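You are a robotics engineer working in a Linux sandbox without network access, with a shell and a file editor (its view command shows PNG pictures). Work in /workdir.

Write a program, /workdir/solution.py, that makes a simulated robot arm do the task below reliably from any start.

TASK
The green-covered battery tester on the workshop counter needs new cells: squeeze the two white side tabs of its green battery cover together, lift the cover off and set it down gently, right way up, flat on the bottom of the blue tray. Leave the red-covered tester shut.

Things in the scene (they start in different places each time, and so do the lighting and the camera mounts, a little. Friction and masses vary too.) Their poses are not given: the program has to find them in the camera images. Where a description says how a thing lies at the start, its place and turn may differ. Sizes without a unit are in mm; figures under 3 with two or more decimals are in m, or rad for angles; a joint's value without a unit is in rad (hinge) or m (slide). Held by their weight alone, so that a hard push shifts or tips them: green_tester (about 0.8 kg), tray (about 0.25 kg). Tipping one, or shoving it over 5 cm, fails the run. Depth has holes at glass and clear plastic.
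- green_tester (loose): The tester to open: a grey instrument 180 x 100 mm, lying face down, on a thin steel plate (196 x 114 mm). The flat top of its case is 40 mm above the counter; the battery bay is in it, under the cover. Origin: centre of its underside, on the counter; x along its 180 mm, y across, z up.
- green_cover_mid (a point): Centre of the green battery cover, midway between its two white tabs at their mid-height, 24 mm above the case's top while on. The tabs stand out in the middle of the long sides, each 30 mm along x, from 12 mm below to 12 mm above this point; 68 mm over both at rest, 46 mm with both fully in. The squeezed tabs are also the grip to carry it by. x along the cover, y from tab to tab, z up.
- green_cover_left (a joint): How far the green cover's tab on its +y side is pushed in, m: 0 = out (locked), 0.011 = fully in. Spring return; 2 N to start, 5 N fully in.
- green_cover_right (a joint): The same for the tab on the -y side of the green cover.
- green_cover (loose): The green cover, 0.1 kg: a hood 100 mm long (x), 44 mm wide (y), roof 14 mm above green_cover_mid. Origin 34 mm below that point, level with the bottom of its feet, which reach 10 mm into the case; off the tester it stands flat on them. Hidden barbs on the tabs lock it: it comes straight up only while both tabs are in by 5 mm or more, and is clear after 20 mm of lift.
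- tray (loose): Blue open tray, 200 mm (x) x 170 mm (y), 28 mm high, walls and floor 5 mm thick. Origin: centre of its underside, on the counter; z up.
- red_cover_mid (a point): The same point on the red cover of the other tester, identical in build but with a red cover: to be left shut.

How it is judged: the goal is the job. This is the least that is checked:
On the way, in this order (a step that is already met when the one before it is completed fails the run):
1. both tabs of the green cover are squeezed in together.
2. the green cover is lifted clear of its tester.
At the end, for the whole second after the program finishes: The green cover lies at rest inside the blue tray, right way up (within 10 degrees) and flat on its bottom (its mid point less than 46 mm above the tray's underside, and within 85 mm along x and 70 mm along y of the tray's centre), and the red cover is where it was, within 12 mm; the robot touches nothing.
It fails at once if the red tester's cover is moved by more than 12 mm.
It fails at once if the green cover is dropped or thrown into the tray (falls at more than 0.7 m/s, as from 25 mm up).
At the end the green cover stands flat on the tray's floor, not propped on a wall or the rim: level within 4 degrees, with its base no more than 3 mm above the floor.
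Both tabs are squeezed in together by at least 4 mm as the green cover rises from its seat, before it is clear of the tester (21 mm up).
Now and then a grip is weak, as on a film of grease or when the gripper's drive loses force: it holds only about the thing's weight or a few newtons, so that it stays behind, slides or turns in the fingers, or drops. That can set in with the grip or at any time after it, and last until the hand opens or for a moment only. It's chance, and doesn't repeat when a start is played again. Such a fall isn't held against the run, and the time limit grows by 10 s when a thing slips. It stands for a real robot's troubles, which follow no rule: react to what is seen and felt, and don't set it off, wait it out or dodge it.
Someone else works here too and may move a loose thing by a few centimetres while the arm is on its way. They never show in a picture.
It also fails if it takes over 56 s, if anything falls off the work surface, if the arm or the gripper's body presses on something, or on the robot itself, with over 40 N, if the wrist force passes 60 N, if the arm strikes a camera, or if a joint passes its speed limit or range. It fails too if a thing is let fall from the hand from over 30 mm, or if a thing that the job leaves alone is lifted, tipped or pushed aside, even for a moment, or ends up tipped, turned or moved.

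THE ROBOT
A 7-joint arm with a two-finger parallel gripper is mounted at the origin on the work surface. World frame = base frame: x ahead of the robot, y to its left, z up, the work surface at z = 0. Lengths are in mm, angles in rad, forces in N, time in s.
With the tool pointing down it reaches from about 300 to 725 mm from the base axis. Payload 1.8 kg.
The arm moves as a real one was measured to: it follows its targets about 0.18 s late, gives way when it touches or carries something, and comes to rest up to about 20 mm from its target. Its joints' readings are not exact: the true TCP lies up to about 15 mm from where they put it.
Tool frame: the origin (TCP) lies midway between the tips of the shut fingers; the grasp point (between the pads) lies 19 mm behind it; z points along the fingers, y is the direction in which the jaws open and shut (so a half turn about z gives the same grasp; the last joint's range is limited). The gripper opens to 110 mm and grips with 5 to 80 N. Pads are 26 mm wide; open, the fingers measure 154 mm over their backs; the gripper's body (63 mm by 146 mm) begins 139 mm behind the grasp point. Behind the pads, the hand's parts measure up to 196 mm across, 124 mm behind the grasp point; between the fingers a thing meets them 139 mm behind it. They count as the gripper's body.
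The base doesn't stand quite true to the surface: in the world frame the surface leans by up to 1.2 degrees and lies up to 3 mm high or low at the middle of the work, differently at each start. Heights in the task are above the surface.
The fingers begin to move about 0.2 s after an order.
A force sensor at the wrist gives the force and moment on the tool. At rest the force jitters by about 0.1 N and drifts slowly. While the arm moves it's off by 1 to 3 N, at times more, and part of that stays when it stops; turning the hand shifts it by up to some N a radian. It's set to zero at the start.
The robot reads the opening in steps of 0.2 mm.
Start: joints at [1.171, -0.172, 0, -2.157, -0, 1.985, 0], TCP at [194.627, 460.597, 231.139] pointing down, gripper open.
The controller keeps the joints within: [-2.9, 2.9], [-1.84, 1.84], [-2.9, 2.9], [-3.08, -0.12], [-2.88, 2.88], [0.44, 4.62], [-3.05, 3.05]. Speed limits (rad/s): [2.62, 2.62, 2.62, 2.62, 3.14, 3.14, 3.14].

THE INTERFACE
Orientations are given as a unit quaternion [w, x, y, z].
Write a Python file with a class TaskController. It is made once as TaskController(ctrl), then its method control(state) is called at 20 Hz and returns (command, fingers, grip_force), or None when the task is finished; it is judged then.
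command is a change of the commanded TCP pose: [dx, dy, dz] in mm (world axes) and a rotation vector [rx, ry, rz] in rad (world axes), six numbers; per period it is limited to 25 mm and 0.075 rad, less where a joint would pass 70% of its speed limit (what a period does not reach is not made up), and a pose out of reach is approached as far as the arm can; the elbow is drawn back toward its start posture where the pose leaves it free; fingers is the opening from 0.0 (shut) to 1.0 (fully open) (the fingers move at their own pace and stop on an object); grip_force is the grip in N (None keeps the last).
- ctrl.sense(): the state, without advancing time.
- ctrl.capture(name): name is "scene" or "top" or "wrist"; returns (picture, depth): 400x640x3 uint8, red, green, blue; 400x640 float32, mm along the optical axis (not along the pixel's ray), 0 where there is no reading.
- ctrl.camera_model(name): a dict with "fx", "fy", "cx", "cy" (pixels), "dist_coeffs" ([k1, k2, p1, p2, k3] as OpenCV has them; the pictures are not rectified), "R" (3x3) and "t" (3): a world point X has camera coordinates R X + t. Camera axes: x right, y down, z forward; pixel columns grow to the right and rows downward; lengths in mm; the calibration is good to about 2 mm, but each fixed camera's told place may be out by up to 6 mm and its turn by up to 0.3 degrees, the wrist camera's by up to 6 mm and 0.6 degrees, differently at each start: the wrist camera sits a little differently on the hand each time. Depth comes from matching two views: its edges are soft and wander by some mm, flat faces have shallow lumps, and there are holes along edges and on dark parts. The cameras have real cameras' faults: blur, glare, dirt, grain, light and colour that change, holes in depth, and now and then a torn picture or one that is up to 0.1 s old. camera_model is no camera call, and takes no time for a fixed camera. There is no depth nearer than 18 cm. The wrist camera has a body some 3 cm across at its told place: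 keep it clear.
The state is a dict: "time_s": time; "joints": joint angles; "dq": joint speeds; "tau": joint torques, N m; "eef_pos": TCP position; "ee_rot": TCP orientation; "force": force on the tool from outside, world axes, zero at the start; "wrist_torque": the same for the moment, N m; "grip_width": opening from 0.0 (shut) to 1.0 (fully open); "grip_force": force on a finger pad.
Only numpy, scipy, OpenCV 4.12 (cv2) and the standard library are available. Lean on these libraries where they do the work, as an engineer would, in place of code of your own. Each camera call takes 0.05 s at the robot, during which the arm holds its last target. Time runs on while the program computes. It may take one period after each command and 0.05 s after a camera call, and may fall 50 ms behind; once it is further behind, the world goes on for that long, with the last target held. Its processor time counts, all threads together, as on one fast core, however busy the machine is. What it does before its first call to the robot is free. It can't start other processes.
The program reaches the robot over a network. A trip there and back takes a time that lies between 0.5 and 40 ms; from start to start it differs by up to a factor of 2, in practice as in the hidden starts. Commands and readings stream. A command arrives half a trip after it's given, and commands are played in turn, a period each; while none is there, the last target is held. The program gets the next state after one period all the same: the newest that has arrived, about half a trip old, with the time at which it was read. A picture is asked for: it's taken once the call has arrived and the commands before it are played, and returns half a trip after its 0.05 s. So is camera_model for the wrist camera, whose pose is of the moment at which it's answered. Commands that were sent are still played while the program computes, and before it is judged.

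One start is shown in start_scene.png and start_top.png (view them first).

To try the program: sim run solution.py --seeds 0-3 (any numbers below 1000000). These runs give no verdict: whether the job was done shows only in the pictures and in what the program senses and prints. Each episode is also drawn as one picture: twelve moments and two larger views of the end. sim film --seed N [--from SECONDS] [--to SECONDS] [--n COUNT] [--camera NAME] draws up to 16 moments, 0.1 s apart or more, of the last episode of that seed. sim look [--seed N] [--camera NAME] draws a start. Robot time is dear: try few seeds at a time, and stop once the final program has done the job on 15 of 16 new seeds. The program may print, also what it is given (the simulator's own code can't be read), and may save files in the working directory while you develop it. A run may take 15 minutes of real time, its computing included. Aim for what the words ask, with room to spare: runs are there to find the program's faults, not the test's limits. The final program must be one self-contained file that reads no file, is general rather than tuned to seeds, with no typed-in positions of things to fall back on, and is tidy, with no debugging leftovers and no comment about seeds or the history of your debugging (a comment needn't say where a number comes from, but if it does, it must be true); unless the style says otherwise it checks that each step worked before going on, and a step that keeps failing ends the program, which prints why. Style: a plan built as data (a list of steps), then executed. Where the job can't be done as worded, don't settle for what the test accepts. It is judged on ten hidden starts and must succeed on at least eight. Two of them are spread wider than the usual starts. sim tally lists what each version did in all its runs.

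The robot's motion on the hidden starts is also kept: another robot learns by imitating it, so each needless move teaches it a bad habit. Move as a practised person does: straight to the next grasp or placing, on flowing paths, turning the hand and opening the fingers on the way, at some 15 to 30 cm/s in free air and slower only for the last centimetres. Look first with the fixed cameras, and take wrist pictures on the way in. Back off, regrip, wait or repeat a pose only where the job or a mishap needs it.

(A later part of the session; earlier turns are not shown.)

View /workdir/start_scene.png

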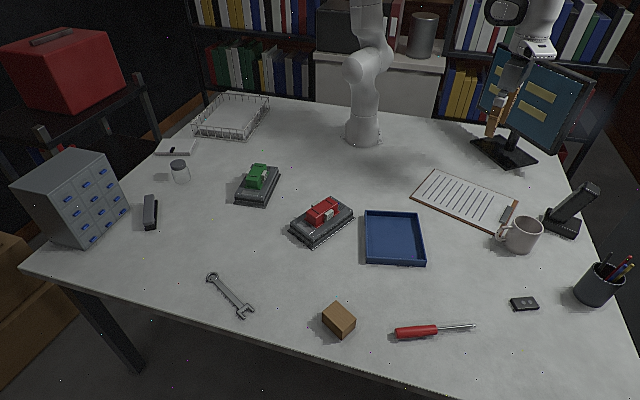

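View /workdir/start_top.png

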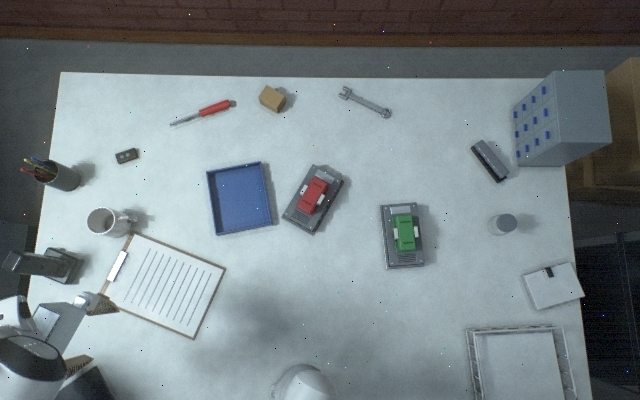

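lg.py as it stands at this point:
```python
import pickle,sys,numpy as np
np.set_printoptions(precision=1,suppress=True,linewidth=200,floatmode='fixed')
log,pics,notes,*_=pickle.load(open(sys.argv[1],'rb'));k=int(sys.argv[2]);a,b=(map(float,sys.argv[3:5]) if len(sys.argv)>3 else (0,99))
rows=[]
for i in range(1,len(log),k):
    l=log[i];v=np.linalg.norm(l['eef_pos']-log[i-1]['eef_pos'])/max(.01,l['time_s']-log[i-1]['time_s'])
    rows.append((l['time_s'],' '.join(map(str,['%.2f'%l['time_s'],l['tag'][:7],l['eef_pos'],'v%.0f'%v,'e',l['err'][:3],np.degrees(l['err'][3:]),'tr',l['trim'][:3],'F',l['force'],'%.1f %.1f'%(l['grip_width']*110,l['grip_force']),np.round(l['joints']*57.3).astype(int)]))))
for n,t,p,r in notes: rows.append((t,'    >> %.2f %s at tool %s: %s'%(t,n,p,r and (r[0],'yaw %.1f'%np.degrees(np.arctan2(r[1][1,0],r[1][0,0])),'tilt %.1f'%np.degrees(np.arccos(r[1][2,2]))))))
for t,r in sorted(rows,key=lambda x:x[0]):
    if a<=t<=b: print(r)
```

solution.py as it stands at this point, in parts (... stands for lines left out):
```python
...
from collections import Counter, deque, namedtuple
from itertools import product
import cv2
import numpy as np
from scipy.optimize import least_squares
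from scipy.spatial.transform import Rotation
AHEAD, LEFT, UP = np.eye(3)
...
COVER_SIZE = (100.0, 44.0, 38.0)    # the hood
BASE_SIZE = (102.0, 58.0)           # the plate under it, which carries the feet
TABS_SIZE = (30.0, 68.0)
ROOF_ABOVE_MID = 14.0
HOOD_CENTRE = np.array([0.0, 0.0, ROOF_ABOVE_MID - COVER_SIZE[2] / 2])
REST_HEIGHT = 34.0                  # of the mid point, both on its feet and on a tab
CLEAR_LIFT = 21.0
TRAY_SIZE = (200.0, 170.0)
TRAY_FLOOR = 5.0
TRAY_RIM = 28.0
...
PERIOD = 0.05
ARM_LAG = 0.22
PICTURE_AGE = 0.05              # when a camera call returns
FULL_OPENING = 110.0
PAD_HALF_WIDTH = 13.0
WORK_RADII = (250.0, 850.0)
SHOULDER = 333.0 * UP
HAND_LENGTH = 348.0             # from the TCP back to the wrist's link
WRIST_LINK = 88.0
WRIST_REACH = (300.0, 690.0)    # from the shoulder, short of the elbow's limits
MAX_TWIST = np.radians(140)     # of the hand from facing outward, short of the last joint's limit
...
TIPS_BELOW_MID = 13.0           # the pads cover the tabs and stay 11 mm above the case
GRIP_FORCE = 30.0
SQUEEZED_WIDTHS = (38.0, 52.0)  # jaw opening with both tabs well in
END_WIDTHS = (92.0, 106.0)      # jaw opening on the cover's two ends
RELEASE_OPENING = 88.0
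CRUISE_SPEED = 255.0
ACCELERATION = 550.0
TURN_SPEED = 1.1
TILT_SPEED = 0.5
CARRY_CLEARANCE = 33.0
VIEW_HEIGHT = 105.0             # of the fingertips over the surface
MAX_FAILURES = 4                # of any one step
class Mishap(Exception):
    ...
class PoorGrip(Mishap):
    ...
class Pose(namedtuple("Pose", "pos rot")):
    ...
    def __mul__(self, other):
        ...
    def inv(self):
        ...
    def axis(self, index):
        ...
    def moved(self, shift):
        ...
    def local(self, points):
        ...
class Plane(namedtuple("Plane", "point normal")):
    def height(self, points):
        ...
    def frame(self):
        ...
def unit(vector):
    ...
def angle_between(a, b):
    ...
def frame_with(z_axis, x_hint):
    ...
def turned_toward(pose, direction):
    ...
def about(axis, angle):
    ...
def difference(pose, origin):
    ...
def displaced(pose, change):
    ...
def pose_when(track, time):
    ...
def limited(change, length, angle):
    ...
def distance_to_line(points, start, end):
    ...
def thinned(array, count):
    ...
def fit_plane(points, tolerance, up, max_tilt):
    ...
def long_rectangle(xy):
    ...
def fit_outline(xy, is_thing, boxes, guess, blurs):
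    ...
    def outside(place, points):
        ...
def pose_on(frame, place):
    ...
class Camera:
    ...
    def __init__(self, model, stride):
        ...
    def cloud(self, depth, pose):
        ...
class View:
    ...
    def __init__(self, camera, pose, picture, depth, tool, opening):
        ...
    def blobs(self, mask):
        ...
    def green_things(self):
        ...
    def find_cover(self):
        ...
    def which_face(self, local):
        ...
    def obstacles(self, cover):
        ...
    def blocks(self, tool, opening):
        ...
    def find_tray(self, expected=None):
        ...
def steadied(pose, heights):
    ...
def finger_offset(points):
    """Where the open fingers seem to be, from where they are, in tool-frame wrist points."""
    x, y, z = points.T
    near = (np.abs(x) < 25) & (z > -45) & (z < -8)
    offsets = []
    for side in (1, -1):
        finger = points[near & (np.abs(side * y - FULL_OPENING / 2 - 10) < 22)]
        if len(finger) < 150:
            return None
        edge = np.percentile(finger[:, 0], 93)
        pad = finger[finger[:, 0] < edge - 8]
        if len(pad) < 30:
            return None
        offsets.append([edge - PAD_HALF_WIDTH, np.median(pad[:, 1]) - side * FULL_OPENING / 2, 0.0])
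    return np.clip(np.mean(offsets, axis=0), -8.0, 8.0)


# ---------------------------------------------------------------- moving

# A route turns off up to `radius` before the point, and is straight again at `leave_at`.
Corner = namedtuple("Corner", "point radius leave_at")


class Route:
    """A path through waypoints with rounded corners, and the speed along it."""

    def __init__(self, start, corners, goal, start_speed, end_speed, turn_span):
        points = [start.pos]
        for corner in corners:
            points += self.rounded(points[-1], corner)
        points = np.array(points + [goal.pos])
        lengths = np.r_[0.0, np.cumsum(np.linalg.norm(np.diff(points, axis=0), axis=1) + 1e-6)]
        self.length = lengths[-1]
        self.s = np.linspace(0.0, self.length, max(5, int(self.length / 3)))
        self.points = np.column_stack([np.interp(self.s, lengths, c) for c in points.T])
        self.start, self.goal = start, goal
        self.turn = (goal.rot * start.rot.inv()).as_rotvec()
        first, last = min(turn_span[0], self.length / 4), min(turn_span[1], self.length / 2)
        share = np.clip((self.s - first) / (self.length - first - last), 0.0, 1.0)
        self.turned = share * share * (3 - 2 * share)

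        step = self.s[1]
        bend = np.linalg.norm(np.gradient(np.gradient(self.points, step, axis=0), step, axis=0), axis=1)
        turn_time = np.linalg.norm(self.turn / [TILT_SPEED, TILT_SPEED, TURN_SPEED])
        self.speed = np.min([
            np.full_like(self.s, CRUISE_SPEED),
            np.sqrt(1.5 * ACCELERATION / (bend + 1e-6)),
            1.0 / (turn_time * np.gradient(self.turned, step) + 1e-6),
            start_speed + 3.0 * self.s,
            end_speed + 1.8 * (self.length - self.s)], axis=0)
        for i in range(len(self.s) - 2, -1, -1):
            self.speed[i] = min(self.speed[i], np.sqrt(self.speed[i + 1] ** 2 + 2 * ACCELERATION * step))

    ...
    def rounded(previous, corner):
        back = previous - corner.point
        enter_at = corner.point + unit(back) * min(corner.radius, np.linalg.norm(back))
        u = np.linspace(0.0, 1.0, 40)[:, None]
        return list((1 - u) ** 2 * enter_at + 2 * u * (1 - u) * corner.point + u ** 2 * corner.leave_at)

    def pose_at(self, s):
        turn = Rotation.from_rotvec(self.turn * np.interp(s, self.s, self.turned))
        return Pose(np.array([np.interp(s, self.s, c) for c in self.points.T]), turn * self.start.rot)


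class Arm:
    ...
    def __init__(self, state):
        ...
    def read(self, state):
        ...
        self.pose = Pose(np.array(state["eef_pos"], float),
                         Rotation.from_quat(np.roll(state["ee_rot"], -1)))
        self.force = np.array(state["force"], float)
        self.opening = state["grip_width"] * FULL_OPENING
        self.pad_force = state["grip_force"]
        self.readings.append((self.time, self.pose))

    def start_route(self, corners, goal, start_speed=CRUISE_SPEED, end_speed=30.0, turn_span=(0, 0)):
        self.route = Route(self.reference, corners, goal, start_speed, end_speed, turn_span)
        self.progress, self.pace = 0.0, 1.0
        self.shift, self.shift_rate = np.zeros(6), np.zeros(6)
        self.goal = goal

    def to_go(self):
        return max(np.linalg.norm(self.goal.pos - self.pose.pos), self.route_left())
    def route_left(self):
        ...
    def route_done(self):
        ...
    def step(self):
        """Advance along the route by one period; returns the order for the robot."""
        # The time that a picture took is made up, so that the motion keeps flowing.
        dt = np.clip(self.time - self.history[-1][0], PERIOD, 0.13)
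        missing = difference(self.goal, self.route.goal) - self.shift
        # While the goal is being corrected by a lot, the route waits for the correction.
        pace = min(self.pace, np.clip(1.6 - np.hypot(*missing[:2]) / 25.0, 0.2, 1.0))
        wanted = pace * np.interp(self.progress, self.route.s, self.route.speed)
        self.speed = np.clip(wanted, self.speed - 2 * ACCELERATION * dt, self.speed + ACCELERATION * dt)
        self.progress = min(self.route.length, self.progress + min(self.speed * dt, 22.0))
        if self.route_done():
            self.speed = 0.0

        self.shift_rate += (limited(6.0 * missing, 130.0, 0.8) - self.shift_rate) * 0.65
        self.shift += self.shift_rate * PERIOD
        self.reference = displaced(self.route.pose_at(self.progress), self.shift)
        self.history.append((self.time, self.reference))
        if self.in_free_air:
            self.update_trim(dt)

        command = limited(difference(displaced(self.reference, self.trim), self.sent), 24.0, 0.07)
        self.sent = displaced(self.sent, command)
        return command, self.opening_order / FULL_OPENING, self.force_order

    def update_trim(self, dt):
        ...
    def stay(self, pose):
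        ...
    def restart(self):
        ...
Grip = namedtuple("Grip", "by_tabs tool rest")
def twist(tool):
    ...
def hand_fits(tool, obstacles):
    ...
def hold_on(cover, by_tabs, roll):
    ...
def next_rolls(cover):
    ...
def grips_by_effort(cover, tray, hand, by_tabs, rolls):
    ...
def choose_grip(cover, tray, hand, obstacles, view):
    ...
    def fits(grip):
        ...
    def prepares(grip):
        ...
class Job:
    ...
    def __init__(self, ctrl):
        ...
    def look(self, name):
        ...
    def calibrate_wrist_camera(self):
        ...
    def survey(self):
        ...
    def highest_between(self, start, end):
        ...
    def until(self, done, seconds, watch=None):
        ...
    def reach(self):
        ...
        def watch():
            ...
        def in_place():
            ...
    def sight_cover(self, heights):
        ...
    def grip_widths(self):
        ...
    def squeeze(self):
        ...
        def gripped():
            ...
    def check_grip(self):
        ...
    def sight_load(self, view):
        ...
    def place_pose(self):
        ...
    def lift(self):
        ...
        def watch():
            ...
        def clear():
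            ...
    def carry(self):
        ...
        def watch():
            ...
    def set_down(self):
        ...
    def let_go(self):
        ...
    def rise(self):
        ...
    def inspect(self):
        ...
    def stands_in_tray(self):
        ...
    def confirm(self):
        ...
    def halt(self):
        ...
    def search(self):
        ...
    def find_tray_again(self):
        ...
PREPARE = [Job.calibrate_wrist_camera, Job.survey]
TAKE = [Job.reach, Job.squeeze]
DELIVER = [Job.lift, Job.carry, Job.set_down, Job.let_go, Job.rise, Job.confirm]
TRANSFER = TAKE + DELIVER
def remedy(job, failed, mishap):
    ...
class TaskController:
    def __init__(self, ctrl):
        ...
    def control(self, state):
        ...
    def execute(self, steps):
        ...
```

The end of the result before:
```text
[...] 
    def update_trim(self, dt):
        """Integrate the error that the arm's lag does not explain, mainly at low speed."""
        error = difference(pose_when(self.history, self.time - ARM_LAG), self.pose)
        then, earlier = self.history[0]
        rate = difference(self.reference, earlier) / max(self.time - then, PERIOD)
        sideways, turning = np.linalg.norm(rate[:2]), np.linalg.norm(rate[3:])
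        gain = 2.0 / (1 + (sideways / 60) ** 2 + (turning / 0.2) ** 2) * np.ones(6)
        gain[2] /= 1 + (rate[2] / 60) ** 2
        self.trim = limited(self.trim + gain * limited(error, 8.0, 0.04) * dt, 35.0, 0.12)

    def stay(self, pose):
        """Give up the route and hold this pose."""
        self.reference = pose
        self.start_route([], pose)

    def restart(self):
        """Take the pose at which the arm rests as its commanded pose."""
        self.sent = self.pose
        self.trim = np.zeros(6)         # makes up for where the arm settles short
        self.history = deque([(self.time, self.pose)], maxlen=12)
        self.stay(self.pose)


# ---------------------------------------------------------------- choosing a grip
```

```bash
cd /workdir; python3 - <<'E'
s=open('solution.py').read()
def rep(a,b):
    global s
    assert s.count(a)==1,(s.count(a),a)
    s=s.replace(a,b)
rep("        bend = np.linalg.norm(np.gradient(np.gradient(self.points, step, axis=0), step, axis=0), axis=1)\n","        heading = np.gradient(self.points, step, axis=0)\n        bend = np.linalg.norm(np.gradient(heading, step, axis=0), axis=1)\n")
rep("            self.speed[i] = min(self.speed[i], np.sqrt(self.speed[i + 1] ** 2 + 2 * ACCELERATION * step))","            can_brake_from = np.sqrt(self.speed[i + 1] ** 2 + 2 * ACCELERATION * step)\n            self.speed[i] = min(self.speed[i], can_brake_from)")
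rep("enter_at + 2 * u * (1 - u) * corner.point + u ** 2 * corner.leave_at)","enter_at + 2 * u * (1 - u) * corner.point\n                    + u ** 2 * corner.leave_at)")
rep("        return Pose(np.array([np.interp(s, self.s, c) for c in self.points.T]), turn * self.start.rot)","        point = np.array([np.interp(s, self.s, column) for column in self.points.T])\n        return Pose(point, turn * self.start.rot)")
rep("end_speed=30.0, turn_span=(0, 0)):\n","end_speed=30.0,\n                    turn_span=(0.0, 0.0)):\n")
rep("        self.speed = np.clip(wanted, self.speed - 2 * ACCELERATION * dt, self.speed + ACCELERATION * dt)","        self.speed += np.clip(wanted - self.speed, -2 * ACCELERATION * dt, ACCELERATION * dt)")
rep('''    """A path through waypoints with rounded corners, and the speed along it."""''','''    """A path with rounded corners, and the speed along it.

    The hand turns on the way, except for the lengths at either end given in turn_span.
    """''')
rep("Where the open fingers seem to be, from where they are, in tool-frame wrist points.","By how much the open fingers seem out of place in a wrist cloud (tool frame), or None.")
open('solution.py','w').write(s)
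E
rm -f data/r_*; cat solution.py tail.py f_drop.py > dev_drop.py; sim run dev_drop.py --seeds 30-33 | grep -v drawn; i=34; for m in shift weaklift; do (cat solution.py tail.py; echo "MODE='$m'"; cat f_mix.py) > dev_$m.py; sim run dev_$m.py --seeds $i | grep -v -e drawn -e '^1 run'; i=$((i+1)); done; python3 lg.py $(ls -t data/r_* | sed -n 2p) 2 1.5 6; python3 lg.py $(ls -t data/r_* | sed -n 1p) 2 1.5 8
```

```text
seed 30: ran (18.74 s, 0.17 s of it while the program computed)
  peaks (forces smoothed over 0.04 s; joint_speed as a share of its limit): {'wrist_N': 4.19, 'joint_speed': 0.49}
  printed:
    data/r_38856.pkl
    FAULT drop at 4.9 0.3096916851032966 [555.4421021   37.25733958  93.60356225]
    5.5 s, carry: the cover has slipped out of the fingers.
    17.4 s: the cover stands in the tray.
seed 31: ran (14.48 s, 0.17 s of it while the program computed)
  peaks (forces smoothed over 0.04 s; joint_speed as a share of its limit): {'wrist_N': 4.19, 'joint_speed': 0.23}; upsets: ['tray was moved 18 mm at 6.1 s']
  printed:
    data/r_95440.pkl
    FAULT drop at 5.65 0.28339802268086667 [ 585.59862496 -106.98225451  107.36448957]
    6.2 s, carry: the cover has slipped out of the fingers.
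    13.1 s: the cover stands in the tray.
seed 32: ran (31.49 s, 0.17 s of it while the program computed)
  peaks (forces smoothed over 0.04 s; joint_speed as a share of its limit): {'wrist_N': 3.94, 'joint_speed': 0.4}
  printed:
    data/r_30750.pkl
    FAULT drop at 5.7 0.6653877072086511 [508.9063692   51.22917165 139.90030719]
    6.3 s, carry: the cover has slipped out of the fingers.
    18.7 s, confirm: the cover does not stand flat in the tray.
    30.1 s: the cover stands in the tray.
seed 33: ran (13.31 s, 0.12 s of it while the program computed)
  peaks (forces smoothed over 0.04 s; joint_speed as a share of its limit): {'wrist_N': 3.51, 'joint_speed': 0.33}; upsets: ['tray was moved 18 mm at 5.0 s']
  printed:
    data/r_57787.pkl
    FAULT drop at 4.8083 0.44596301572016683 [443.44246958 140.03823553 109.9280161 ]
    5.4 s, carry: the cover has slipped out of the fingers.
    12.0 s: the cover stands in the tray.
4 run
seed 34: ran (10.65 s, 0.1 s of it while the program computed)
  peaks (forces smoothed over 0.04 s; joint_speed as a share of its limit): {'wrist_N': 4.02, 'joint_speed': 0.22}
  printed:
    data/r_118859.pkl
    MODE shift
    9.3 s: the cover stands in the tray.
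seed 35: ran (12.78 s, 0.1 s of it while the program computed)
  peaks (forces smoothed over 0.04 s; joint_speed as a share of its limit): {'wrist_N': 2.67, 'joint_speed': 0.21}; upsets: ['tray was moved 22 mm at 2.9 s']
  printed:
    data/r_45664.pkl
    MODE weaklift
    5.2 s, lift: the grip has given way.
    11.5 s: the cover stands in the tray.
1.57 reach [355.8 227.7 219.0] v258 e [-208.0  308.3  169.8] [ 0.2  1.0 34.5] tr [ 0.4 -1.5  0.3] F [-0.3 -0.8  0.0] 110.0 0.0 [  47  -23  -13 -137   -5  114   -5]
1.67 reach [369.4 206.1 218.4] v254 e [-194.3  286.8  169.2] [ 0.4  1.0 31.3] tr [ 0.4 -1.6  0.4] F [-0.0  0.2  0.1] 110.0 0.0 [  45  -23  -14 -137   -5  114   -5]
1.77 reach [382.3 184.6 218.0] v250 e [-181.4  265.3  168.8] [ 0.6  0.8 27.9] tr [ 0.4 -1.6  0.4] F [0.5 0.8 0.2] 110.0 0.0 [  42  -23  -15 -137   -6  114   -5]
1.87 reach [394.2 163.2 217.7] v243 e [-169.5  243.9  168.4] [ 0.8  0.6 24.4] tr [ 0.4 -1.6  0.4] F [ 0.9  1.5 -0.0] 110.0 0.0 [  40  -23  -16 -137   -6  115   -5]
1.97 reach [405.3 142.2 216.8] v237 e [-158.4  222.9  167.6] [ 1.1  0.3 21.0] tr [ 0.5 -1.6  0.4] F [-0.6 -0.4  0.8] 110.0 0.0 [  37  -22  -17 -137   -6  115   -4]
2.07 reach [416.9 121.5 215.8] v238 e [-146.9  202.2  166.5] [ 1.3  0.1 17.7] tr [ 0.5 -1.6  0.4] F [-1.4  0.5  0.1] 110.0 0.0 [  35  -22  -18 -137   -6  115   -4]
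2.17 reach [429.8 100.7 215.0] v248 e [-133.9  181.3  165.8] [ 1.3 -0.1 14.5] tr [ 0.6 -1.6  0.4] F [-0.5  0.9 -0.5] 110.0 0.0 [  33  -21  -19 -136   -6  116   -4]
2.27 reach [443.8  79.3 214.4] v257 e [-119.9  160.0  165.2] [ 1.2 -0.2 11.5] tr [ 0.6 -1.6  0.4] F [-0.5  0.4 -0.2] 110.0 0.0 [  31  -19  -20 -134   -6  116   -4]
2.37 reach [458.3  57.5 213.7] v263 e [-105.4  138.2  164.5] [ 0.8 -0.3  8.6] tr [ 0.7 -1.6  0.4] F [ 0.1 -0.6 -0.1] 110.0 0.0 [  29  -17  -21 -132   -6  116   -4]
2.47 reach [472.7  35.2 213.0] v266 e [-91.0 115.9 163.7] [ 0.2 -0.4  5.7] tr [ 0.8 -1.6  0.4] F [ 1.0 -0.3  1.1] 110.0 0.0 [  27  -15  -22 -130   -6  117   -4]
2.57 reach [486.7  14.1 212.2] v249 e [-77.1  94.8 163.0] [-0.1 -0.4  3.2] tr [ 0.9 -1.6  0.4] F [-1.0 -0.5  0.8] 110.0 0.0 [  26  -13  -23 -128   -5  117   -5]
2.67 reach [500.6  -5.9 210.9] v243 e [-63.2  74.8 161.7] [-0.1 -0.4  1.4] tr [ 0.9 -1.6  0.4] F [ 0.1  1.4 -0.0] 110.0 0.0 [  24  -10  -23 -126   -5  117   -6]
2.77 reach [514.6 -25.6 207.9] v245 e [-49.1  55.1 158.6] [-0.0 -0.4  0.3] tr [ 1.0 -1.6  0.4] F [-0.6 -0.0  0.4] 110.0 0.0 [  22   -7  -24 -123   -3  117   -8]
2.87 reach [528.4 -44.9 201.3] v247 e [-72.4  71.6 140.2] [1.4 0.3 9.4] tr [ 1.2 -1.7  0.4] F [ 0.8 -0.1  1.1] 110.0 0.0 [  20   -4  -25 -121   -2  118  -10]
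    >> 2.92 cover at tool [528.4 -44.9 201.3]: (array([ 607.2, -125.2,   68.9]), 'yaw 177.4', 'tilt 1.7')
3.02 reach [545.2 -69.2 182.3] v221 e [-62.1  56.3 126.4] [1.2 0.4 9.1] tr [ 1.3 -1.7  0.4] F [ 1.2 -1.8  0.4] 110.0 0.0 [  18    1  -25 -119    0  120  -14]
3.12 reach [552.9 -79.9 168.0] v188 e [-54.3  45.6 112.0] [0.9 0.6 7.9] tr [ 1.5 -1.7  0.4] F [-0.9 -0.1 -0.7] 110.0 0.0 [  16    3  -25 -118    1  121  -14]
3.22 reach [560.8 -89.3 157.6] v152 e [-46.5  36.2 101.7] [0.5 0.7 6.1] tr [ 1.6 -1.7  0.4] F [-0.5  1.1 -2.4] 110.0 0.0 [  16    6  -25 -117    2  122  -14]
3.32 reach [569.4 -98.8 152.6] v135 e [-37.9  26.7  96.7] [0.1 0.6 4.1] tr [ 1.8 -1.7  0.4] F [-0.4  0.4 -1.0] 110.0 0.0 [  15    8  -25 -115    2  123  -13]
    >> 3.42 cover at tool [ 574.8 -104.1  151.1]: (array([ 606.7, -125.5,   67.2]), 'yaw 176.9', 'tilt 1.5')
3.48 reach [ 584.1 -113.3  147.4] v135 e [-22.7  12.6  92.4] [0.0 0.1 2.6] tr [ 2.2 -1.7  0.4] F [ 0.3 -1.3  0.4] 110.0 0.0 [  12   11  -24 -113    3  123  -12]
3.58 reach [ 591.0 -120.4  139.6] v131 e [-15.8   5.5  84.6] [-0.1 -0.1  1.8] tr [ 2.5 -1.7  0.4] F [ 0.2 -0.7  1.5] 110.0 0.0 [  11   12  -23 -112    4  124  -12]
3.67 reach [ 595.7 -124.4  124.4] v175 e [-11.1   1.4  69.3] [-0.2 -0.1  1.1] tr [ 2.9 -1.6  0.3] F [0.1 0.3 0.4] 110.0 0.0 [  10   14  -22 -111    5  125  -12]
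3.77 reach [ 598.1 -126.8  106.7] v178 e [-7.3 -3.8 44.2] [-0.5  0.2  0.7] tr [ 4.2 -1.2  0.2] F [ 1.8  0.5 -0.3] 110.0 0.0 [   9   16  -21 -111    5  127  -12]
    >> 3.83 cover at tool [ 598.1 -126.8  106.7]: (array([ 606.1, -123.3,   66.8]), 'yaw 177.0', 'tilt 1.6')
3.92 reach [ 600.0 -128.1   85.3] v119 e [-6.2 -4.4 31.0] [-0.6  0.5  0.6] tr [ 5.4 -0.8  0.2] F [-0.5  0.3 -0.7] 110.0 0.0 [   8   18  -20 -111    5  129  -12]
4.03 reach [ 601.4 -127.6   76.2] v85 e [-4.8 -3.9 22.0] [-0.6  0.5  0.6] tr [ 6.5 -0.4  0.3] F [ 0.1  0.6 -0.5] 110.0 0.0 [   7   19  -19 -111    6  130  -12]
4.12 reach [ 603.0 -126.6   69.6] v65 e [-3.2 -2.9 15.4] [-0.5  0.5  0.6] tr [ 7.3 -0.0  0.5] F [ 0.4  0.4 -0.0] 110.0 0.0 [   7   20  -19 -111    6  131  -12]
    >> 4.23 cover at tool [ 603.9 -125.9   66.5]: (array([ 606.4, -121.6,   66.4]), 'yaw 177.2', 'tilt 1.6')
4.28 reach [ 605.2 -125.2   62.1] v47 e [-1.2 -3.2  8.2] [-0.3  0.3  0.4] tr [7.8 0.4 0.5] F [-0.2 -0.5 -0.7] 110.0 0.0 [   5   21  -17 -111    6  132  -12]
4.38 reach [ 606.1 -124.8   58.8] v32 e [-0.4 -2.9  5.0] [-0.2  0.2  0.4] tr [7.9 0.7 0.4] F [ 0.0 -0.3 -0.2] 110.0 0.0 [   5   21  -17 -111    6  132  -12]
4.48 squeeze [ 607.0 -124.2   56.0] v29 e [ 0.6 -2.3  2.2] [-0.1  0.1  0.3] tr [7.9 0.7 0.4] F [-0.1  0.2  0.0] 110.0 0.0 [   4   21  -16 -111    6  132  -12]
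4.58 squeeze [ 607.5 -123.0   54.2] v20 e [ 1.1 -1.1  0.3] [0.0 0.1 0.3] tr [7.9 0.7 0.4] F [-0.2  0.3 -0.2] 110.0 0.0 [   4   22  -16 -111    6  133  -12]
4.68 squeeze [ 607.9 -121.7   53.5] v14 e [ 1.5  0.2 -0.3] [0.2 0.0 0.2] tr [7.9 0.7 0.4] F [0.2 0.0 0.2] 101.0 0.0 [   3   22  -15 -111    6  133  -12]
4.78 squeeze [ 608.3 -120.8   53.1] v9 e [ 1.9  1.1 -0.7] [ 0.4 -0.0  0.1] tr [7.9 0.7 0.4] F [-0.1 -1.5  1.4] 64.7 2.7 [   3   22  -15 -111    6  133  -12]
4.88 squeeze [ 608.8 -121.7   53.2] v20 e [ 2.4  0.2 -0.6] [ 0.5 -0.1  0.0] tr [7.9 0.7 0.4] F [0.2 0.3 1.1] 43.1 30.0 [   2   22  -14 -111    6  133  -12]
4.98 lift [ 609.1 -121.6   53.1] v4 e [ -30.7 -311.2   29.3] [-0.9 -0.6  3.9] tr [7.9 0.7 0.4] F [-0.7 -0.3  3.2] 43.1 30.0 [   2   22  -14 -111    6  133  -12]
5.08 lift [ 609.5 -121.3   53.2] v3 e [ -30.3 -311.0   29.4] [-0.8 -0.7  3.8] tr [7.9 0.7 0.4] F [-1.5 -0.5  3.1] 43.1 30.0 [   2   22  -13 -111    6  133  -12]
5.18 lift [ 609.5 -121.3   53.5] v3 e [ -30.2 -311.0   29.6] [-0.7 -0.7  3.8] tr [7.9 0.7 0.4] F [-1.1 -0.7 -1.0] 43.1 30.0 [   1   21  -13 -111    6  133  -12]
5.28 lift [ 609.9 -121.2   54.3] v14 e [ -29.9 -310.9   30.4] [-0.7 -0.8  3.8] tr [7.9 0.7 0.4] F [-1.0 -0.4 -2.3] 43.1 30.0 [   1   21  -12 -111    5  133  -12]
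5.38 lift [ 610.4 -120.9   58.6] v56 e [ -29.4 -310.6   34.8] [-0.8 -0.8  3.8] tr [7.9 0.7 0.4] F [-1.2 -0.6 -2.5] 43.1 30.0 [   0   21  -12 -111    5  132  -11]
5.48 lift [ 611.4 -120.0   68.7] v118 e [ -28.4 -309.6   44.8] [-0.8 -0.9  3.8] tr [7.9 0.7 0.4] F [ 0.4 -0.9 -1.6] 43.1 30.0 [   0   20  -12 -111    5  131  -11]
5.58 carry [ 614.8 -115.4   83.2] v163 e [ -23.5 -300.9   66.5] [-0.6 -1.5  3.7] tr [7.6 0.6 0.6] F [-0.4 -0.6 -0.8] 43.1 30.0 [   0   19  -11 -110    4  130  -10]
    >> 5.63 cover at tool [ 614.8 -115.4   83.2]: (array([ 612.4, -113.7,   96.6]), 'yaw 176.4', 'tilt 1.5')
5.73 carry [618.6 -99.2 101.5] v163 e [ -21.2 -288.9   77.6] [-0.4 -1.7  3.6] tr [7.3 0.6 0.7] F [ 0.2 -0.9 -0.3] 43.1 30.0 [   0   17  -10 -110    4  128   -8]
5.83 carry [620.1 -81.3 107.3] v207 e [ -19.7 -271.0   83.4] [-0.3 -1.8  3.4] tr [7.2 0.7 0.7] F [ 0.5 -1.4  0.2] 43.1 30.0 [   1   17   -9 -110    3  128   -6]
5.93 carry [622.2 -55.2 108.5] v279 e [ -17.6 -244.8   84.6] [-0.1 -1.7  3.1] tr [7.1 0.7 0.8] F [0.5 0.4 0.1] 43.1 30.0 [   2   17   -8 -110    3  127   -3]
1.57 reach [337.4 219.4 221.6] v260 e [-131.1  248.5  163.3] [ 0.0  0.2 20.9] tr [ 0.3 -1.6  0.3] F [0.7 0.9 0.2] 110.0 0.0 [  47  -27  -13 -141   -6  114   -4]
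1.67 reach [349.5 196.5 221.1] v259 e [-119.0  225.6  162.8] [ 0.1  0.2 17.7] tr [ 0.3 -1.7  0.3] F [0.9 1.1 0.3] 110.0 0.0 [  44  -28  -14 -141   -6  114   -4]
1.77 reach [361.2 173.6 220.6] v257 e [-107.3  202.7  162.2] [ 0.1  0.2 14.5] tr [ 0.2 -1.7  0.3] F [0.8 0.5 0.2] 110.0 0.0 [  42  -28  -15 -141   -7  114   -4]
1.87 reach [371.4 150.5 219.5] v252 e [-97.1 179.6 161.2] [ 0.2  0.3 11.2] tr [ 0.2 -1.8  0.3] F [ 1.8  0.2 -0.4] 110.0 0.0 [  39  -28  -16 -141   -7  114   -4]
1.97 reach [379.8 127.4 218.4] v244 e [-88.7 156.5 160.0] [0.2 0.4 8.2] tr [ 0.2 -1.8  0.4] F [-1.2  1.3 -0.9] 110.0 0.0 [  37  -28  -17 -141   -8  114   -4]
2.07 reach [387.8 105.0 217.8] v235 e [-80.7 134.2 159.5] [0.5 0.4 5.7] tr [ 0.3 -1.9  0.4] F [ 0.6 -0.4 -0.6] 110.0 0.0 [  35  -28  -18 -141   -8  114   -5]
2.17 reach [397.1  83.5 218.4] v235 e [-71.4 112.6 160.0] [0.9 0.2 3.5] tr [ 0.4 -1.9  0.4] F [ 0.0 -1.1 -0.3] 110.0 0.0 [  32  -28  -20 -141   -8  114   -6]
2.27 reach [407.9  62.2 218.9] v240 e [-60.6  91.4 160.6] [ 1.2 -0.0  1.7] tr [ 0.4 -1.9  0.4] F [-0.5 -1.5  0.7] 110.0 0.0 [  30  -27  -21 -140   -8  115   -8]
2.37 reach [420.0  40.7 217.8] v250 e [-48.5  69.8 159.5] [ 1.3 -0.3  0.5] tr [ 0.5 -2.0  0.4] F [ 0.5 -0.3  1.6] 110.0 0.0 [  29  -25  -22 -139   -8  115  -10]
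2.47 reach [432.7  18.8 213.2] v259 e [-35.8  47.9 154.9] [ 1.2 -0.6 -0.2] tr [ 0.6 -2.0  0.4] F [-0.3  0.6  1.4] 110.0 0.0 [  27  -23  -23 -138   -8  116  -12]
    >> 2.58 cover at tool [439.9   6.2 208.3]: (array([477.3, -39.0,  65.6]), 'yaw 20.5', 'tilt 0.8')
2.62 reach [450.7 -13.6 195.7] v258 e [-26.8  25.6 143.1] [ 1.4 -0.1 -0.1] tr [ 0.8 -2.1  0.4] F [-0.5 -0.5  0.2] 110.0 0.0 [  25  -19  -25 -137   -8  119  -16]
2.73 reach [457.6 -26.2 180.5] v201 e [-19.9  13.0 127.9] [ 0.9  0.1 -0.2] tr [ 0.9 -2.1  0.4] F [-0.8 -0.4  1.0] 110.0 0.0 [  24  -17  -26 -137   -8  122  -18]
2.83 reach [466.5 -33.5 161.8] v227 e [-10.9   5.6 109.2] [ 0.6 -0.1 -0.3] tr [ 1.1 -2.1  0.3] F [-1.2 -0.9  1.3] 110.0 0.0 [  23  -14  -26 -137   -7  125  -19]
    >> 2.93 cover at tool [470.5 -36.3 149.1]: (array([476.1, -37.5,  65.0]), 'yaw 20.6', 'tilt 0.5')
2.98 reach [474.3 -39.6 127.1] v226 e [-2.0 -2.0 74.8] [-0.2 -0.2 -0.6] tr [ 1.3 -2.0  0.2] F [ 0.1 -0.9 -1.4] 110.0 0.0 [  22   -9  -26 -138   -6  130  -20]
3.08 reach [474.8 -41.4 109.5] v164 e [-1.4 -3.8 57.2] [-0.5  0.2 -0.6] tr [ 1.6 -1.7  0.2] F [-0.5 -0.7  0.5] 110.0 0.0 [  22   -7  -26 -139   -5  133  -21]
    >> 3.19 cover at tool [475.2 -41.4 100.9]: (array([476.3, -36.0,  64.9]), 'yaw 21.3', 'tilt 0.7')
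3.24 reach [475.2 -41.1  88.3] v126 e [-1.2 -5.1 36.3] [-0.7  0.4 -1.2] tr [ 2.0 -1.0  0.0] F [-0.0 -0.2 -0.9] 110.0 0.0 [  21   -4  -25 -140   -4  136  -22]
3.34 reach [474.8 -40.5  79.7] v79 e [-1.6 -4.5 27.7] [-0.7  0.5 -1.1] tr [ 2.3 -0.5 -0.1] F [-0.6 -0.0 -0.6] 110.0 0.0 [  20   -3  -25 -140   -3  137  -22]
3.44 reach [475.3 -39.1  72.6] v70 e [-1.0 -3.1 20.6] [-0.5  0.3 -0.8] tr [ 2.6 -0.1 -0.3] F [-0.2 -0.1 -0.1] 110.0 0.0 [  20   -2  -24 -140   -2  138  -23]
3.54 reach [475.6 -37.9  66.5] v61 e [-0.8 -1.9 14.4] [-0.3  0.2 -0.5] tr [ 2.8  0.1 -0.5] F [-0.3  0.1  0.1] 110.0 0.0 [  19   -2  -23 -141   -2  139  -24]
    >> 3.66 cover at tool [475.6 -37.3  62.9]: (array([476.2, -35.1,  64.5]), 'yaw 21.3', 'tilt 0.5')
3.71 reach [475.8 -36.8  58.3] v47 e [-0.6 -1.7  6.3] [-0.2  0.1 -0.2] tr [ 3.0  0.3 -1.0] F [ 0.0  0.1 -0.2] 110.0 0.0 [  18   -1  -22 -141   -1  141  -25]
3.81 squeeze [475.7 -36.6  55.1] v28 e [-0.6 -1.5  3.1] [-0.2  0.1 -0.1] tr [ 3.0  0.4 -1.2] F [0.1 0.5 0.1] 110.0 0.0 [  17    0  -22 -141   -1  141  -25]
3.91 squeeze [475.9 -36.3  53.2] v16 e [-0.4 -1.2  1.2] [-0.1  0.1 -0.0] tr [ 3.0  0.4 -1.2] F [-0.2  0.1 -0.4] 110.0 0.0 [  17    0  -21 -141    0  142  -25]
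4.01 squeeze [476.0 -36.0  52.4] v6 e [-0.3 -0.9  0.5] [-0.1  0.1  0.0] tr [ 3.0  0.4 -1.2] F [ 0.1  0.1 -0.1] 110.0 0.0 [  16    0  -20 -141    0  142  -25]
4.11 squeeze [476.1 -35.7  52.4] v2 e [-0.3 -0.7  0.5] [-0.1  0.1  0.0] tr [ 3.0  0.4 -1.2] F [-0.2  0.2 -0.2] 87.1 0.0 [  15    0  -20 -141    0  142  -25]
4.21 squeeze [476.2 -35.7  52.4] v2 e [-0.1 -0.6  0.5] [-0.1  0.1  0.0] tr [ 3.0  0.4 -1.2] F [-0.4  0.0  2.1] 47.8 4.9 [  15    0  -19 -141    0  142  -25]
4.31 lift [476.5 -35.7  52.6] v1 e [ 74.5 258.4  21.6] [-1.0 -0.7 36.8] tr [ 3.0  0.4 -1.2] F [-0.5 -0.1  1.9] 43.3 30.0 [  14    0  -18 -141    0  142  -25]
4.41 lift [476.5 -35.7  52.5] v0 e [ 74.5 258.4  21.6] [-1.0 -0.7 36.8] tr [ 3.0  0.4 -1.2] F [-0.6 -0.1  1.9] 43.3 30.0 [  13    0  -18 -141    0  142  -25]
4.51 lift [476.5 -35.7  52.5] v0 e [ 74.5 258.4  21.6] [-1.0 -0.7 36.8] tr [ 3.0  0.4 -1.2] F [-0.6 -0.3 -0.2] 49.3 4.4 [  13    0  -17 -141    0  142  -25]
4.61 lift [476.6 -35.7  52.7] v3 e [ 74.6 258.4  21.7] [-1.0 -0.7 36.8] tr [ 3.0  0.4 -1.2] F [-0.5 -0.1 -1.2] 45.3 4.9 [  12    0  -16 -141    0  142  -25]
4.71 lift [477.4 -35.3  54.6] v29 e [0.9 0.4 2.1] [ 0.1 -0.2  0.0] tr [ 3.0  0.4 -1.2] F [-0.6 -0.3 -2.0] 52.0 3.6 [  12    0  -16 -141    0  142  -25]
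4.81 lift [477.4 -34.7  60.5] v73 e [0.9 1.0 7.9] [ 0.3 -0.2 -0.0] tr [ 3.0  0.4 -1.2] F [-0.8 -0.6  0.1] 62.5 0.0 [  11   -1  -15 -141    0  141  -25]
4.91 lift [479.3 -34.7  64.2] v14 e [ 2.8  1.0 11.6] [ 0.3 -0.6 -0.1] tr [ 3.0  0.4 -1.2] F [-0.1  0.3  1.3] 63.7 0.0 [  11   -1  -15 -141    0  141  -25]
5.01 lift [478.0 -35.2  60.5] v48 e [1.4 0.6 7.9] [ 0.2 -0.4 -0.1] tr [ 3.0  0.4 -1.2] F [ 0.3 -0.2 -0.2] 63.7 0.0 [  10   -1  -14 -141    0  141  -25]
5.11 lift [476.5 -35.5  55.9] v45 e [-0.0  0.2  3.4] [ 0.1 -0.1 -0.0] tr [ 3.0  0.4 -1.2] F [-0.1  0.1 -0.4] 63.7 0.0 [  10    0  -14 -141    0  141  -25]
5.21 let_go [475.9 -35.6  53.0] v25 e [-0.6  0.1  0.4] [ 0.0  0.1 -0.0] tr [ 3.0  0.4 -1.2] F [-0.1  0.2 -0.1] 63.7 0.0 [   9    0  -13 -141    0  142  -25]
5.31 let_go [475.7 -35.6  52.0] v6 e [-0.8  0.1 -0.6] [0.0 0.2 0.0] tr [ 3.0  0.4 -1.2] F [-0.2  0.1 -0.4] 63.7 0.0 [   9    0  -13 -141    0  142  -25]
5.41 let_go [475.7 -35.6  52.0] v1 e [-0.8  0.1 -0.6] [0.0 0.2 0.0] tr [ 3.0  0.4 -1.2] F [-0.2  0.1  0.2] 70.7 0.0 [   8    0  -13 -141    0  142  -25]
    >> 5.52 cover at tool [475.8 -35.7  52.0]: (array([476.8, -33.3,  69.4]), 'yaw 21.1', 'tilt 1.8')
    >> 5.52 tray at tool [475.8 -35.7  52.0]: (array([ 479.2, -175.3,    1.7]), 'yaw 110.9', 'tilt 0.5')
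    >> 5.58 cover at tool [475.8 -35.7  52.0]: (array([476.5, -33.0,  69.4]), 'yaw 21.8', 'tilt 1.9')
5.62 reach [475.8 -35.8  52.0] v1 e [-0.9 -2.7 -4.5] [-0.1  0.2 -0.5] tr [ 3.3  0.4 -1.0] F [-0.3 -0.2  0.2] 87.9 0.0 [   8    0  -12 -141    0  142  -25]
5.72 reach [476.1 -35.1  52.1] v14 e [-0.5 -2.0 -4.4] [-0.1  0.2 -0.5] tr [ 3.4  0.5 -0.5] F [-0.3 -0.2  0.4] 88.1 0.0 [   7    0  -12 -141    0  142  -25]
5.83 reach [476.9 -32.6  52.2] v27 e [ 0.2  0.5 -4.2] [-0.1  0.1 -0.2] tr [3.5 0.4 0.3] F [-0.1  0.2 -0.4] 88.1 0.0 [   7    0  -11 -141    0  142  -25]
5.92 reach [477.0 -31.0  52.2] v11 e [ 0.3  2.1 -4.2] [-0.1  0.1  0.0] tr [3.4 0.0 1.1] F [-0.1  0.1 -0.1] 88.1 0.0 [   7    0  -11 -141    0  142  -25]
6.03 reach [477.0 -30.9  52.2] v2 e [ 0.3  2.2 -4.2] [-0.1  0.1  0.0] tr [ 3.4 -0.4  1.9] F [-0.1  0.1  0.1] 88.1 0.0 [   7    0  -10 -141    0  142  -25]
6.12 reach [476.9 -31.5  52.2] v8 e [ 0.3  1.5 -4.3] [-0.1  0.1 -0.0] tr [ 3.3 -0.8  2.7] F [-0.4  0.0 -0.0] 88.1 0.0 [   6    0  -10 -141    0  142  -25]
6.22 reach [476.9 -32.3  52.2] v7 e [ 0.2  0.8 -4.2] [-0.1  0.1 -0.1] tr [ 3.2 -1.0  3.6] F [-0.2  0.0 -0.3] 88.1 0.0 [   6    0  -10 -141    0  142  -25]
6.33 reach [477.0 -32.8  52.4] v6 e [ 0.3  0.3 -4.0] [-0.1  0.1 -0.2] tr [ 3.2 -1.0  4.4] F [-0.2 -0.2 -0.0] 88.1 0.0 [   6    0  -10 -141    0  142  -25]
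6.42 squeeze [477.3 -33.1  53.0] v7 e [ 0.6  0.0 -3.5] [-0.0 -0.0 -0.2] tr [ 3.1 -1.0  4.8] F [-0.2  0.2 -0.1] 88.1 0.0 [   5    0   -9 -141    0  142  -25]
6.53 squeeze [477.7 -33.1  53.8] v10 e [ 1.1 -0.0 -2.7] [-0.0 -0.1 -0.2] tr [ 3.1 -1.0  4.8] F [0.1 0.1 0.4] 88.1 0.0 [   5    0   -9 -141    0  142  -25]
6.62 squeeze [478.2 -33.0  54.5] v8 e [ 1.5  0.1 -2.0] [-0.0 -0.2 -0.2] tr [ 3.1 -1.0  4.8] F [ 0.0  0.1 -0.1] 88.1 0.0 [   5    0   -9 -141    0  142  -25]
6.72 squeeze [478.4 -33.0  54.9] v4 e [ 1.8  0.1 -1.6] [-0.0 -0.2 -0.2] tr [ 3.1 -1.0  4.8] F [-0.2 -0.1 -0.2] 65.2 0.0 [   5    0   -8 -141    0  142  -25]
6.83 squeeze [478.5 -33.2  55.0] v1 e [ 1.8 -0.1 -1.5] [-0.0 -0.2 -0.2] tr [ 3.1 -1.0  4.8] F [ 0.2  0.1 -0.9] 43.6 29.9 [   4    0   -8 -141    0  142  -25]
6.92 lift [478.5 -33.1  55.0] v1 e [ 74.9 261.4  29.0] [-1.0 -1.0 37.1] tr [ 3.1 -1.0  4.8] F [-0.5 -0.0 -1.1] 43.6 29.9 [   4    0   -8 -141    0  142  -25]
7.03 lift [478.5 -33.0  55.0] v1 e [ 74.9 261.5  29.0] [-1.0 -1.0 37.1] tr [ 3.1 -1.0  4.8] F [-0.5  0.3 -1.3] 43.6 29.9 [   4    0   -8 -141    0  142  -25]
7.12 lift [478.7 -32.9  55.6] v10 e [ 75.2 261.6  29.6] [-1.0 -1.0 37.1] tr [ 3.1 -1.0  4.8] F [-0.9 -0.5 -1.5] 43.6 29.9 [   4    0   -7 -141    0  142  -25]
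7.22 lift [478.6 -33.0  58.3] v36 e [ 75.1 261.5  32.4] [-1.0 -1.1 37.1] tr [ 3.1 -1.0  4.8] F [-0.4 -0.0 -2.2] 43.6 29.9 [   3   -1   -7 -141    0  141  -25]
7.33 lift [478.6 -32.5  65.2] v82 e [ 75.1 262.0  39.3] [-0.9 -1.2 37.1] tr [ 3.1 -1.0  4.8] F [-0.4  0.3 -2.5] 43.6 29.9 [   3   -1   -7 -141    0  141  -25]
7.42 lift [479.1 -31.8  77.0] v129 e [ 75.6 262.8  51.1] [-0.8 -1.3 37.1] tr [ 3.1 -1.0  4.8] F [ 0.1  0.3 -1.5] 43.6 29.9 [   3   -3   -7 -141    0  139  -25]
    >> 7.53 cover at tool [479.4 -32.1  85.3]: (array([476.9, -31.6,  99.0]), 'yaw 20.8', 'tilt 2.7')
7.58 carry [479.2 -35.9  98.8] v141 e [ 75.6 258.6  72.9] [-0.7 -1.7 37.0] tr [ 2.7 -1.4  5.1] F [ 0.6 -0.1 -0.0] 43.6 29.9 [   2   -5   -7 -140    0  136  -26]
7.68 carry [477.3 -44.6 108.3] v135 e [ 73.8 249.9  82.3] [-0.7 -2.0 36.7] tr [ 2.6 -1.6  5.1] F [0.5 2.2 1.1] 43.6 29.9 [   1   -7   -7 -140    0  135  -27]
7.78 carry [473.0 -63.4 113.8] v225 e [ 69.4 231.1  87.9] [-0.6 -1.9 35.1] tr [ 2.5 -1.8  5.1] F [ 0.1  1.4 -0.2] 43.6 29.9 [  -1   -7   -7 -140    0  134  -27]
7.88 carry [467.2 -90.2 115.9] v286 e [ 63.6 204.3  90.0] [-0.6 -1.9 32.0] tr [ 2.4 -1.9  5.1] F [ 0.5  1.1 -0.5] 43.6 29.9 [  -3   -8   -9 -140   -1  133  -27]
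7.98 carry [ 459.7 -119.0  115.7] v299 e [ 56.1 175.5  89.7] [-0.4 -1.8 28.4] tr [ 2.4 -1.9  5.1] F [-0.5 -0.4  0.6] 43.6 29.9 [  -5   -8  -10 -140   -1  133  -27]
```

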